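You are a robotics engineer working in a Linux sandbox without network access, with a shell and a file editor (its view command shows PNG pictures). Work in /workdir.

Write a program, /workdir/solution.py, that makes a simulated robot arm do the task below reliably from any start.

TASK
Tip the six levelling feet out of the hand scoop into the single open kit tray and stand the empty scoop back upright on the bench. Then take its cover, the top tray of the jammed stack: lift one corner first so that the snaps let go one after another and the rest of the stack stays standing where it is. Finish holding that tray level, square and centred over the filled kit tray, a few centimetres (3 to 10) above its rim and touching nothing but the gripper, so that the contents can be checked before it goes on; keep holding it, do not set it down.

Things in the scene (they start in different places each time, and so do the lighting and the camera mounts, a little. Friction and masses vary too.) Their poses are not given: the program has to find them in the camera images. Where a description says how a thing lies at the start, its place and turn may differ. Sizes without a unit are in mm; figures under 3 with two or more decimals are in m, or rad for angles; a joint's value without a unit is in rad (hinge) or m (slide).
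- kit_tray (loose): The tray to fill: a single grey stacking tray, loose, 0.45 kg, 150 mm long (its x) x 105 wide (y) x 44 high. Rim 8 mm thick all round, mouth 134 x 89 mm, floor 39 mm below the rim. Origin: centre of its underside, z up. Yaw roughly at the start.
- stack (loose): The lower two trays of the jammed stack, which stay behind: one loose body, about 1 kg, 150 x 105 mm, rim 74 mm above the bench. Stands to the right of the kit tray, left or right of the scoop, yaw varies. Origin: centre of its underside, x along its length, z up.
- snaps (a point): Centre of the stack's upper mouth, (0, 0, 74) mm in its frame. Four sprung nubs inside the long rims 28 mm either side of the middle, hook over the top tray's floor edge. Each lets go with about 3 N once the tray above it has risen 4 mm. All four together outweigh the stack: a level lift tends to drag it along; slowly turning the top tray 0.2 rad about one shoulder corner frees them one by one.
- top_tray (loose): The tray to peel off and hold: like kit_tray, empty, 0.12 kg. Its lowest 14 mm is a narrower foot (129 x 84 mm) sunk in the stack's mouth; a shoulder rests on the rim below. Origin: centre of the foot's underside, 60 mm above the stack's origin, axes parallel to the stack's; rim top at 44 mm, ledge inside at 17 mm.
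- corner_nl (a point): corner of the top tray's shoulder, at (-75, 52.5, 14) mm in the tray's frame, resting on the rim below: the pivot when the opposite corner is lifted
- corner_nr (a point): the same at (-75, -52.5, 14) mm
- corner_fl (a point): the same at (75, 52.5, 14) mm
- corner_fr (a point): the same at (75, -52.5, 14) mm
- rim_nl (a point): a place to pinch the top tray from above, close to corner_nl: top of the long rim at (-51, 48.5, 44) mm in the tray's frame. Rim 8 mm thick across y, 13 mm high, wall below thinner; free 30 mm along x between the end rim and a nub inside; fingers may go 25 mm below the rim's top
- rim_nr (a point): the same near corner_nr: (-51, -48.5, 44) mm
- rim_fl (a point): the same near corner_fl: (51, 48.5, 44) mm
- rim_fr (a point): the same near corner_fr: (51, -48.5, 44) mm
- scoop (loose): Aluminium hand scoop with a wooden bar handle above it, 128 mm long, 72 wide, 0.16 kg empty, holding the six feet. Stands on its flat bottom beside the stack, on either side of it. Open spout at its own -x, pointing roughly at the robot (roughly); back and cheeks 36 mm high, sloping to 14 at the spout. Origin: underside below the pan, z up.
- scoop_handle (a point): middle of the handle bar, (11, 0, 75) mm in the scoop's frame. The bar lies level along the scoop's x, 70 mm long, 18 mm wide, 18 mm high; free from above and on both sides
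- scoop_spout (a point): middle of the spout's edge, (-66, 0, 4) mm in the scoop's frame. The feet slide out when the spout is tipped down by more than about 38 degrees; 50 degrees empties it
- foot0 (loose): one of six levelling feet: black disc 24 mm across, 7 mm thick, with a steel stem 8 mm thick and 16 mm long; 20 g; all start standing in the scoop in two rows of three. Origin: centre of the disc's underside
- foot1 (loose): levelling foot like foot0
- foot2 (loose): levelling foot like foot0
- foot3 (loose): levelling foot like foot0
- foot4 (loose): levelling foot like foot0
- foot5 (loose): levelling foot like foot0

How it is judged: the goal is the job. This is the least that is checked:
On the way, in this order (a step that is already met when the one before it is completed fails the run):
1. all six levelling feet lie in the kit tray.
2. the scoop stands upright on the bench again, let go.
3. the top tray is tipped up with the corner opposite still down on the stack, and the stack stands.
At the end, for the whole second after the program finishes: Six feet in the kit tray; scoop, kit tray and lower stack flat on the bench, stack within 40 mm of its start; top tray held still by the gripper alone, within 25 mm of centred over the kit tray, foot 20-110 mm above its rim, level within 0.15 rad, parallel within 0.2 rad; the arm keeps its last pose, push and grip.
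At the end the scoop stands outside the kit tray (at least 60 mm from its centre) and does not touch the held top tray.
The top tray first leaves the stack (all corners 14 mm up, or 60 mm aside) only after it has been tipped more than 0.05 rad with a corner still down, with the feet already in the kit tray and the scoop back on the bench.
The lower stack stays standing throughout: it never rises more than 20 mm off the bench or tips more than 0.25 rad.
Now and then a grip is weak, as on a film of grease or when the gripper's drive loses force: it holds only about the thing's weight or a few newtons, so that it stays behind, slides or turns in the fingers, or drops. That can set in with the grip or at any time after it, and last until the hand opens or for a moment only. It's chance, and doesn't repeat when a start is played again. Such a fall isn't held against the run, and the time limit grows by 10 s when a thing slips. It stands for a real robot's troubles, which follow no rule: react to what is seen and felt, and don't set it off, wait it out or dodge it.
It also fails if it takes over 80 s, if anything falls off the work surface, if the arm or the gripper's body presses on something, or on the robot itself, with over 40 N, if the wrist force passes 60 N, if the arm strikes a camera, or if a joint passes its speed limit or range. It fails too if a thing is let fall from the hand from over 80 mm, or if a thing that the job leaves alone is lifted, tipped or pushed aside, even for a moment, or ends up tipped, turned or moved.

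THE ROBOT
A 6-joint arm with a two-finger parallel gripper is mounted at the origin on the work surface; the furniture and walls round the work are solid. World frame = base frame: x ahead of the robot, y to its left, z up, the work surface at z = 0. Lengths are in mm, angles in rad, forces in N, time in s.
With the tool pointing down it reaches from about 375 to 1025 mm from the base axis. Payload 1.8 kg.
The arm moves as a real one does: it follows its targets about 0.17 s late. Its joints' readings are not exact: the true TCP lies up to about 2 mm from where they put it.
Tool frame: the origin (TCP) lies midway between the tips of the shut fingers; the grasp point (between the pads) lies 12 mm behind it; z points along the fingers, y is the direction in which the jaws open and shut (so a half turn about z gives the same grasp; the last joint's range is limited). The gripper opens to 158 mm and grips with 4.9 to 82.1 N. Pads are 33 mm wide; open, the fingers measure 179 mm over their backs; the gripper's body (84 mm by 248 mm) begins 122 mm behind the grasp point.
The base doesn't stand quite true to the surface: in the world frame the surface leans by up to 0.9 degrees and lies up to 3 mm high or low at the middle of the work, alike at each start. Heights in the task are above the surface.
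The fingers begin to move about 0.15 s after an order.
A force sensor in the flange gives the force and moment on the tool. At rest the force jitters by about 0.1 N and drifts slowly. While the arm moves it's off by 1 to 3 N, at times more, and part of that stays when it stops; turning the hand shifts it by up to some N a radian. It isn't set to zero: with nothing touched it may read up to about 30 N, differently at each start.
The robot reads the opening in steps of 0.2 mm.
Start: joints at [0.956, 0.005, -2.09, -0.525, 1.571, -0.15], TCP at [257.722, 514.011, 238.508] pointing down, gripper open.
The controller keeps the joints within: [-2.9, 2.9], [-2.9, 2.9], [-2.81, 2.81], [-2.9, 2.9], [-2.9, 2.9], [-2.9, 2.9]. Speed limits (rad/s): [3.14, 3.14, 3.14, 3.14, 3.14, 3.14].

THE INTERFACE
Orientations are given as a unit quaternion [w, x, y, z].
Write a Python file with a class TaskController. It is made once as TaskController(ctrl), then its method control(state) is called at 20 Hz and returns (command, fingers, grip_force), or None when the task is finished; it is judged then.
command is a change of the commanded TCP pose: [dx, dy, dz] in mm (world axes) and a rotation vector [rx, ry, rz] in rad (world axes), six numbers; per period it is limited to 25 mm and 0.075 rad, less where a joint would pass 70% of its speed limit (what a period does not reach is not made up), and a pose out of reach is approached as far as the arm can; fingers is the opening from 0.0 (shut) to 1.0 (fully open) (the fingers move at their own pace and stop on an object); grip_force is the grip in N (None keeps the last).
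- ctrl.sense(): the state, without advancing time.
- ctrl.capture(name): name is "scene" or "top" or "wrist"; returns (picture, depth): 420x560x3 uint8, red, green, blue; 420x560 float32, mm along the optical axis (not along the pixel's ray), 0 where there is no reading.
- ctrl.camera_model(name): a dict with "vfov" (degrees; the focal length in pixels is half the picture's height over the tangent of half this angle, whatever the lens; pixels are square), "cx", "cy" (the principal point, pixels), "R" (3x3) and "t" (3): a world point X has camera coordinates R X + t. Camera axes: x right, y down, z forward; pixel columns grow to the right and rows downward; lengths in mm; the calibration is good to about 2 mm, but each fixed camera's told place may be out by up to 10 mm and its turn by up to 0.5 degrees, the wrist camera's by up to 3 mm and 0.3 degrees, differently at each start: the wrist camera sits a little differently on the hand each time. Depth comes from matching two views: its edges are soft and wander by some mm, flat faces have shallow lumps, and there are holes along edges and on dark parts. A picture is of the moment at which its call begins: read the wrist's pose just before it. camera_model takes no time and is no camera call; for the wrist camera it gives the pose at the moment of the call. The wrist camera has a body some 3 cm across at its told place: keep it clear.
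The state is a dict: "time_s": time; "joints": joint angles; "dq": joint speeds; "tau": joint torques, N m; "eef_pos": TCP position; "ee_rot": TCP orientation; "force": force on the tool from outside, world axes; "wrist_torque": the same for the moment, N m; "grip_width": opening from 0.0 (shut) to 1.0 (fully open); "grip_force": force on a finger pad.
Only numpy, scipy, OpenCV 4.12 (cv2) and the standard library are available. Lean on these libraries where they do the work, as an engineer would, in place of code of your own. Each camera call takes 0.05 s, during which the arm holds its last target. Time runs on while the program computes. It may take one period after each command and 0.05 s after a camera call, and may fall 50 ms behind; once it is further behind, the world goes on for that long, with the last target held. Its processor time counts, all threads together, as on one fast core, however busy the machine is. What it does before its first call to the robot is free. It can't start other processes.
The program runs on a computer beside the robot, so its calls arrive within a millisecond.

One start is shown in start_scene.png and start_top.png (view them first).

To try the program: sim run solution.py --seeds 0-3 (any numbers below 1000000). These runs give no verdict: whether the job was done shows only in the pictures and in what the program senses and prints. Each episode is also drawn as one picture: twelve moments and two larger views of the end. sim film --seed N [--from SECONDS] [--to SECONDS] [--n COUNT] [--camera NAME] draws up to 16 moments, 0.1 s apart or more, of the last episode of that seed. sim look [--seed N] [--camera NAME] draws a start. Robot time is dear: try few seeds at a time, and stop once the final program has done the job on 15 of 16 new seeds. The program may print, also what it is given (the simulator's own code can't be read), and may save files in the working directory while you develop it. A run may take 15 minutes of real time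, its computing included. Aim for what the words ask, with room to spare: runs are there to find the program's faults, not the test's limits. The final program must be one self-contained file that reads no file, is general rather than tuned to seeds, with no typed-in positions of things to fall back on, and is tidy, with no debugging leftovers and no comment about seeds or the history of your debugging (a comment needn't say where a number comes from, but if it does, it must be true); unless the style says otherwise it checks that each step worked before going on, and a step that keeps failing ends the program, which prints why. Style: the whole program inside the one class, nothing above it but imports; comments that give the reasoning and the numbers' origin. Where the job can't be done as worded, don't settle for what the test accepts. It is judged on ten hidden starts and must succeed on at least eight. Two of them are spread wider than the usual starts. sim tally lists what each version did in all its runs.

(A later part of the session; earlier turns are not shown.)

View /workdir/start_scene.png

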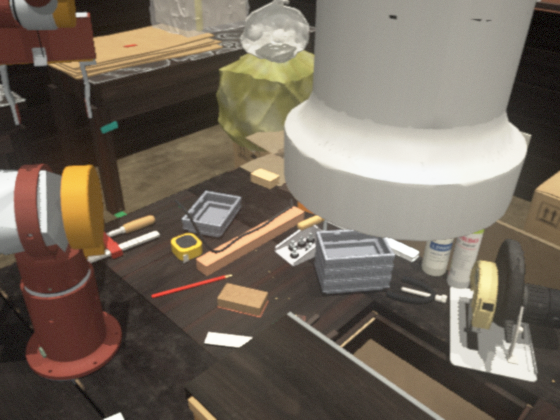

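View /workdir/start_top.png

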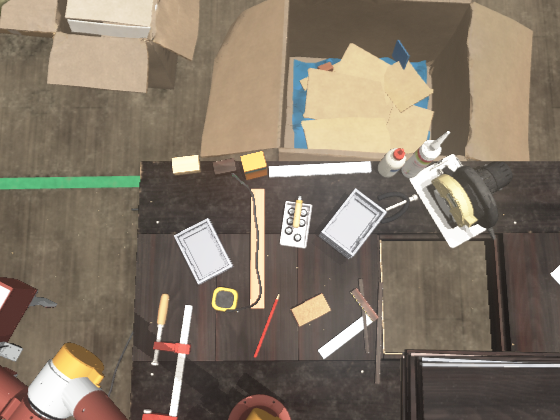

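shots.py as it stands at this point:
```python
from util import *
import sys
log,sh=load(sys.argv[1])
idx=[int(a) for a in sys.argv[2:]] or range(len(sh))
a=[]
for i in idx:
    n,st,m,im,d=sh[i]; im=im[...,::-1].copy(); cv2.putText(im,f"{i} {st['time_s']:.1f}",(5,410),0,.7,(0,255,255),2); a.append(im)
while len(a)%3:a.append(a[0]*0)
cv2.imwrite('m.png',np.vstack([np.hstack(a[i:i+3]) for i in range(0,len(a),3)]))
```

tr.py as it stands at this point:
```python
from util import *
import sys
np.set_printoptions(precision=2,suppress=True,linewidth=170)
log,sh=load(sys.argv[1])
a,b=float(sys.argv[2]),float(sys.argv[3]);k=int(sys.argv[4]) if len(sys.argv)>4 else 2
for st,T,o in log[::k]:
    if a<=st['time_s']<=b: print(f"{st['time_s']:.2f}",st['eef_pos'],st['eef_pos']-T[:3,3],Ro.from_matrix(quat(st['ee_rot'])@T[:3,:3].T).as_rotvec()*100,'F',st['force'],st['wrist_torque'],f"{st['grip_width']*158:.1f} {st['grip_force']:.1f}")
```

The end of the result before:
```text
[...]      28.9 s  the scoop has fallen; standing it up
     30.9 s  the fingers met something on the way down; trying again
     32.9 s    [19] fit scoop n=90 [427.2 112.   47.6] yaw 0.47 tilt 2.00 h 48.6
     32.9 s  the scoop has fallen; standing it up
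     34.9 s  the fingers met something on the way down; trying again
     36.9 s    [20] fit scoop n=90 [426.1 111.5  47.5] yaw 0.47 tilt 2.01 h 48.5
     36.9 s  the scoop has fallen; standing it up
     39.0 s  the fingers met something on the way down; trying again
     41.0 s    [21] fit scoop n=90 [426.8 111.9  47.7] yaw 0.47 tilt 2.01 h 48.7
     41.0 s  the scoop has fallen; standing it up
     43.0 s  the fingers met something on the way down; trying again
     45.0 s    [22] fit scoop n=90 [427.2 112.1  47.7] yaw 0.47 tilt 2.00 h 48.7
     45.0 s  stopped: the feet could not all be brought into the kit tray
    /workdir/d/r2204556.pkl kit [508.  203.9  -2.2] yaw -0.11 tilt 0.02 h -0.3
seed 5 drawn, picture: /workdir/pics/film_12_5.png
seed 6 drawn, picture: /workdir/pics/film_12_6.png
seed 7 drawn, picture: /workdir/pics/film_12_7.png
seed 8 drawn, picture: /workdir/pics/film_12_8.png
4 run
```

```bash
cd /workdir; python3 shots.py d/r2204665.pkl 35 36 37 39 40 44; cp m.png m2.png; python3 shots.py d/r2204556.pkl 12 13 14 15 23 24; python3 -c "
import cv2,numpy as np
cv2.imwrite('m.png',np.vstack([cv2.imread('m2.png'),cv2.imread('m.png')]))"; python3 tr.py d/r2204383.pkl 16.1 17.6 1; echo; python3 tr.py d/r2204665.pkl 39.8 41 1; sim film --seed 5 --from 9.9 --to 12.9 --n 12 --camera wrist
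```

View /workdir/m.png

View /workdir/pics/film_12_5.png

```text
16.13 [553.69 -30.52 110.71] [-4.29 53.12 -2.48] [  0.03   0.66 -19.91] F [  2.22 -11.92  -0.78] [-0.35 -0.06 -0.15] 17.6 60.0
16.18 [554.31 -42.64 110.89] [-4.08 51.56 -2.42] [  0.13   0.71 -19.14] F [  2.49 -11.44  -0.18] [-0.2  -0.09 -0.15] 17.6 60.0
16.23 [554.67 -55.04 110.86] [-4.06 48.44 -2.56] [  0.15   0.81 -17.94] F [  2.09 -12.69  -2.71] [-0.23 -0.1  -0.15] 17.6 60.0
16.28 [554.78 -67.55 110.73] [-4.23 43.77 -2.78] [  0.07   0.95 -16.39] F [  2.02 -12.1   -1.94] [-0.35 -0.06 -0.15] 17.6 60.0
16.33 [554.98 -78.91 110.65] [-4.25 38.66 -2.94] [  0.08   1.05 -14.46] F [  1.13 -13.42  -2.05] [-0.33 -0.09 -0.15] 17.6 60.0
16.38 [555.17 -89.21 110.6 ] [-4.21 32.92 -3.04] [  0.11   1.13 -12.24] F [  2.6  -11.96  -0.9 ] [-0.31 -0.08 -0.14] 17.6 60.0
16.48 [ 556.43 -106.75  111.44] [-3.04 18.14 -2.23] [-0.08  0.95 -7.11] F [  3.21 -13.93   2.55] [-0.45 -0.1  -0.12] 22.7 0.0
16.53 [ 556.79 -111.95  111.69] [-2.71 13.87 -1.98] [-0.08  0.89 -5.44] F [  3.07 -12.05   1.43] [-0.36 -0.08 -0.13] 23.2 0.0
16.58 [ 556.81 -115.43  111.56] [-2.69 10.39 -1.02] [ 0.01  0.91 -3.59] F [  1.65 -11.     1.39] [-0.19 -0.06 -0.13] 23.5 0.0
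16.63 [ 556.6  -119.33  111.43] [-2.9   6.49  2.03] [-0.06  0.98 -2.27] F [  2.98 -11.89   1.18] [-0.34 -0.07 -0.14] 23.5 0.0
16.68 [ 556.79 -121.99  111.47] [-2.71  3.83  7.11] [-0.1   0.93 -1.36] F [  2.97 -11.69   0.85] [-0.35 -0.04 -0.14] 23.5 0.0
16.73 [ 557.76 -123.3   111.54] [-1.74  2.52 13.65] [-0.13  0.68 -0.73] F [  2.75 -11.11   1.19] [-0.23 -0.07 -0.14] 23.5 0.0
16.78 [ 559.08 -124.61  110.89] [-0.42  1.22 20.37] [-0.26  0.36 -0.38] F [  2.64 -11.33   1.72] [-0.24 -0.05 -0.15] 23.5 0.0
16.83 [ 560.65 -125.78  108.84] [ 1.15  0.04 26.01] [-0.38  0.05 -0.2 ] F [  2.15 -11.02   1.95] [-0.24 -0.02 -0.15] 23.5 0.0
16.88 [ 562.66 -126.78  105.53] [ 3.16 -0.96 30.07] [-0.49 -0.28 -0.1 ] F [  3.36 -11.84   1.83] [-0.23 -0.08 -0.14] 23.5 0.0
16.93 [ 564.06 -127.68  100.61] [ 4.56 -1.86 31.62] [-0.6  -0.53 -0.07] F [  2.75 -11.56   2.59] [-0.28 -0.12 -0.14] 17.1 0.0
16.98 [ 563.9  -127.78   93.56] [ 4.4  -1.96 24.57] [-0.56 -0.43 -0.05] F [  2.72 -11.73   1.29] [-0.26 -0.08 -0.15] 6.8 0.0
17.03 [ 563.51 -127.82   86.04] [ 4.01 -2.   17.05] [-0.59 -0.34 -0.08] F [-34.8    9.39  78.76] [ 2.86  8.75 -0.44] 2.4 59.6
17.08 [ 569.8  -130.57   86.39] [10.3  -4.75 17.4 ] [-1.34 -1.93 -0.06] F [-2.79 -7.25 35.66] [ 0.06  1.97 -0.29] 0.8 17.0
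17.13 [ 574.17 -132.58   86.37] [14.66 -6.75 17.38] [-1.8  -3.01 -0.11] F [-5.62 -7.27 46.21] [ 0.17  2.44 -0.33] 0.5 22.4
17.18 [ 575.8  -133.26   86.32] [16.3  -7.44 17.32] [-2.13 -3.48 -0.05] F [-8.3  -6.83 51.68] [ 0.06  3.   -0.38] 0.5 24.9
17.23 [ 576.99 -133.65   86.34] [17.49 -7.83 17.34] [-2.18 -3.79 -0.08] F [-7.62 -6.96 52.06] [ 0.15  2.88 -0.37] 0.5 25.3
17.28 [ 577.43 -133.85   86.34] [17.93 -8.03 17.35] [-2.24 -3.93 -0.09] F [-7.94 -7.31 52.31] [ 0.18  2.93 -0.38] 0.5 25.5
17.33 [ 577.57 -133.89   86.34] [18.07 -8.07 17.34] [-2.31 -3.97 -0.05] F [-8.76 -6.69 52.09] [ 0.08  2.99 -0.38] 0.5 25.5
17.38 [ 578.77 -131.63   86.36] [19.27 -5.81 17.36] [-1.58 -4.33 -0.04] F [-4.9  -3.8  49.96] [ 1.19  1.93 -0.32] 6.9 24.4
17.43 [ 580.13 -128.48   86.4 ] [20.63 -2.66 17.41] [-0.93 -4.66  0.19] F [-0.87 -0.51 47.08] [ 1.67  0.87 -0.25] 17.4 23.0
17.48 [ 580.5  -128.32   86.45] [21.01 -2.53 16.32] [-0.78 -4.78  0.16] F [ 1.7  -1.51 42.81] [ 1.53  0.1  -0.2 ] 21.9 21.4
17.53 [ 580.43 -129.65   86.44] [20.95 -3.93 12.99] [-0.99 -4.75  0.05] F [ 2.15 -3.33 43.14] [ 1.1   0.03 -0.21] 23.5 21.4
17.58 [ 580.43 -129.36   86.44] [20.97 -3.75  7.76] [-1.05 -4.73  0.15] F [ 3.4  -3.11 41.92] [ 0.83 -0.29 -0.16] 24.2 20.5

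39.82 [602.51 112.78  64.69] [ 2.57 -0.7   6.14] [ 0.03  0.   -0.3 ] F [-2.71  9.76  0.7 ] [ 0.24  0.13 -0.29] 131.0 0.0
39.87 [602.32 112.64  62.44] [ 2.37 -0.82  5.09] [-0.03 -0.03 -0.29] F [-3.63  9.19  0.94] [ 0.23  0.14 -0.28] 131.0 0.0
39.92 [602.63 112.76  61.54] [ 2.68 -0.69  5.68] [-0.01 -0.18 -0.28] F [-2.55 10.19  1.03] [ 0.25  0.14 -0.3 ] 131.0 0.0
39.97 [603.03 112.78  61.01] [ 3.07 -0.64  6.92] [ 0.   -0.35 -0.28] F [-2.51  9.93  1.72] [ 0.26  0.13 -0.31] 131.0 0.0
40.02 [603.14 112.74  60.15] [ 3.16 -0.66  8.06] [-0.   -0.42 -0.29] F [-2.45  9.02  1.85] [ 0.26  0.12 -0.29] 131.0 0.0
40.07 [602.86 112.77  58.76] [ 2.88 -0.6   8.86] [-0.   -0.4  -0.28] F [-2.82  9.5   2.23] [ 0.24  0.14 -0.3 ] 131.0 0.0
40.12 [602.47 112.77  56.99] [ 2.48 -0.57  9.43] [-0.   -0.33 -0.28] F [-2.12  9.46  2.06] [ 0.24  0.13 -0.3 ] 131.0 0.0
40.17 [602.14 112.59  54.96] [ 2.14 -0.72  9.84] [-0.05 -0.27 -0.28] F [-3.48  9.34  2.44] [ 0.23  0.15 -0.32] 131.0 0.0
40.22 [601.91 112.54  52.77] [ 1.9  -0.74 10.14] [-0.06 -0.22 -0.29] F [-3.39  9.56  2.38] [ 0.25  0.14 -0.31] 131.0 0.0
40.27 [601.72 112.58  50.43] [ 1.7  -0.67 10.29] [-0.05 -0.18 -0.28] F [-2.96  9.86  2.8 ] [ 0.26  0.15 -0.32] 131.0 0.0
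40.32 [601.57 112.56  47.95] [ 1.53 -0.65 10.25] [-0.06 -0.14 -0.28] F [-3.83  9.54  2.52] [ 0.25  0.14 -0.31] 131.0 0.0
40.37 [601.43 112.51  45.39] [ 1.38 -0.67 10.03] [-0.06 -0.1  -0.29] F [-3.22  9.42  0.79] [ 0.22  0.14 -0.3 ] 131.0 0.0
40.42 [601.33 112.52  42.82] [ 1.28 -0.63  9.65] [-0.06 -0.08 -0.28] F [-4.15  8.58  3.56] [ 0.27  0.26 -0.31] 131.0 1.2
40.47 [603.11 113.22  42.27] [3.05 0.06 0.  ] [ 0.24 -0.55 -0.19] F [-6.94  8.57 12.06] [ 0.81  1.17 -0.06] 131.0 4.3
40.52 [605.51 114.16  41.97] [ 5.46  0.99 -1.49] [ 0.39 -1.16 -0.05] F [-6.73  8.19 20.63] [1.02 1.5  0.08] 131.0 8.1
40.57 [606.49 114.61  41.69] [ 6.45  1.39 -5.26] [ 0.61 -1.42 -0.05] F [-8.39  8.3  24.86] [1.44 1.75 0.15] 131.0 10.2
40.62 [606.35 114.59  41.9 ] [  6.34   1.31 -10.65] [ 0.5  -1.44 -0.15] F [-4.55 10.18 17.59] [ 1.25  0.58 -0.15] 131.0 7.0
40.67 [605.75 114.37  42.17] [  5.78   0.99 -17.76] [ 0.4  -1.29 -0.28] F [-0.21 11.58  8.47] [ 1.08 -0.53 -0.41] 131.0 3.2
40.72 [603.35 113.03  42.6 ] [  3.41  -0.46 -26.05] [ 0.06 -0.69 -0.31] F [-1.52  8.95  3.58] [ 0.44 -0.22 -0.38] 131.0 1.1
40.77 [599.81 112.55  43.5 ] [ -0.09  -1.06 -34.72] [-0.09  0.21 -0.26] F [-2.55  8.42 -1.24] [ 0.23  0.11 -0.3 ] 131.0 0.0
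40.82 [596.91 112.6   46.91] [ -2.94  -1.14 -41.16] [-0.11  0.89 -0.23] F [-3.85  9.33 -1.48] [ 0.27  0.22 -0.31] 131.0 0.0
40.87 [596.31 112.56  53.79] [ -3.5   -1.3  -43.85] [-0.11  0.93 -0.24] F [-2.58  9.85  1.13] [ 0.28  0.16 -0.32] 131.0 0.0
40.92 [596.7  112.56  62.26] [ -3.07  -1.41 -44.1 ] [-0.1   0.8  -0.24] F [-2.49  9.37  0.72] [ 0.26  0.11 -0.31] 131.0 0.0
40.97 [597.11 112.57  71.49] [ -2.63  -1.49 -42.26] [-0.12  0.69 -0.23] F [-1.87  8.94  1.13] [ 0.23  0.1  -0.31] 131.0 0.0
picture: /workdir/pics/part_2_5.png
```

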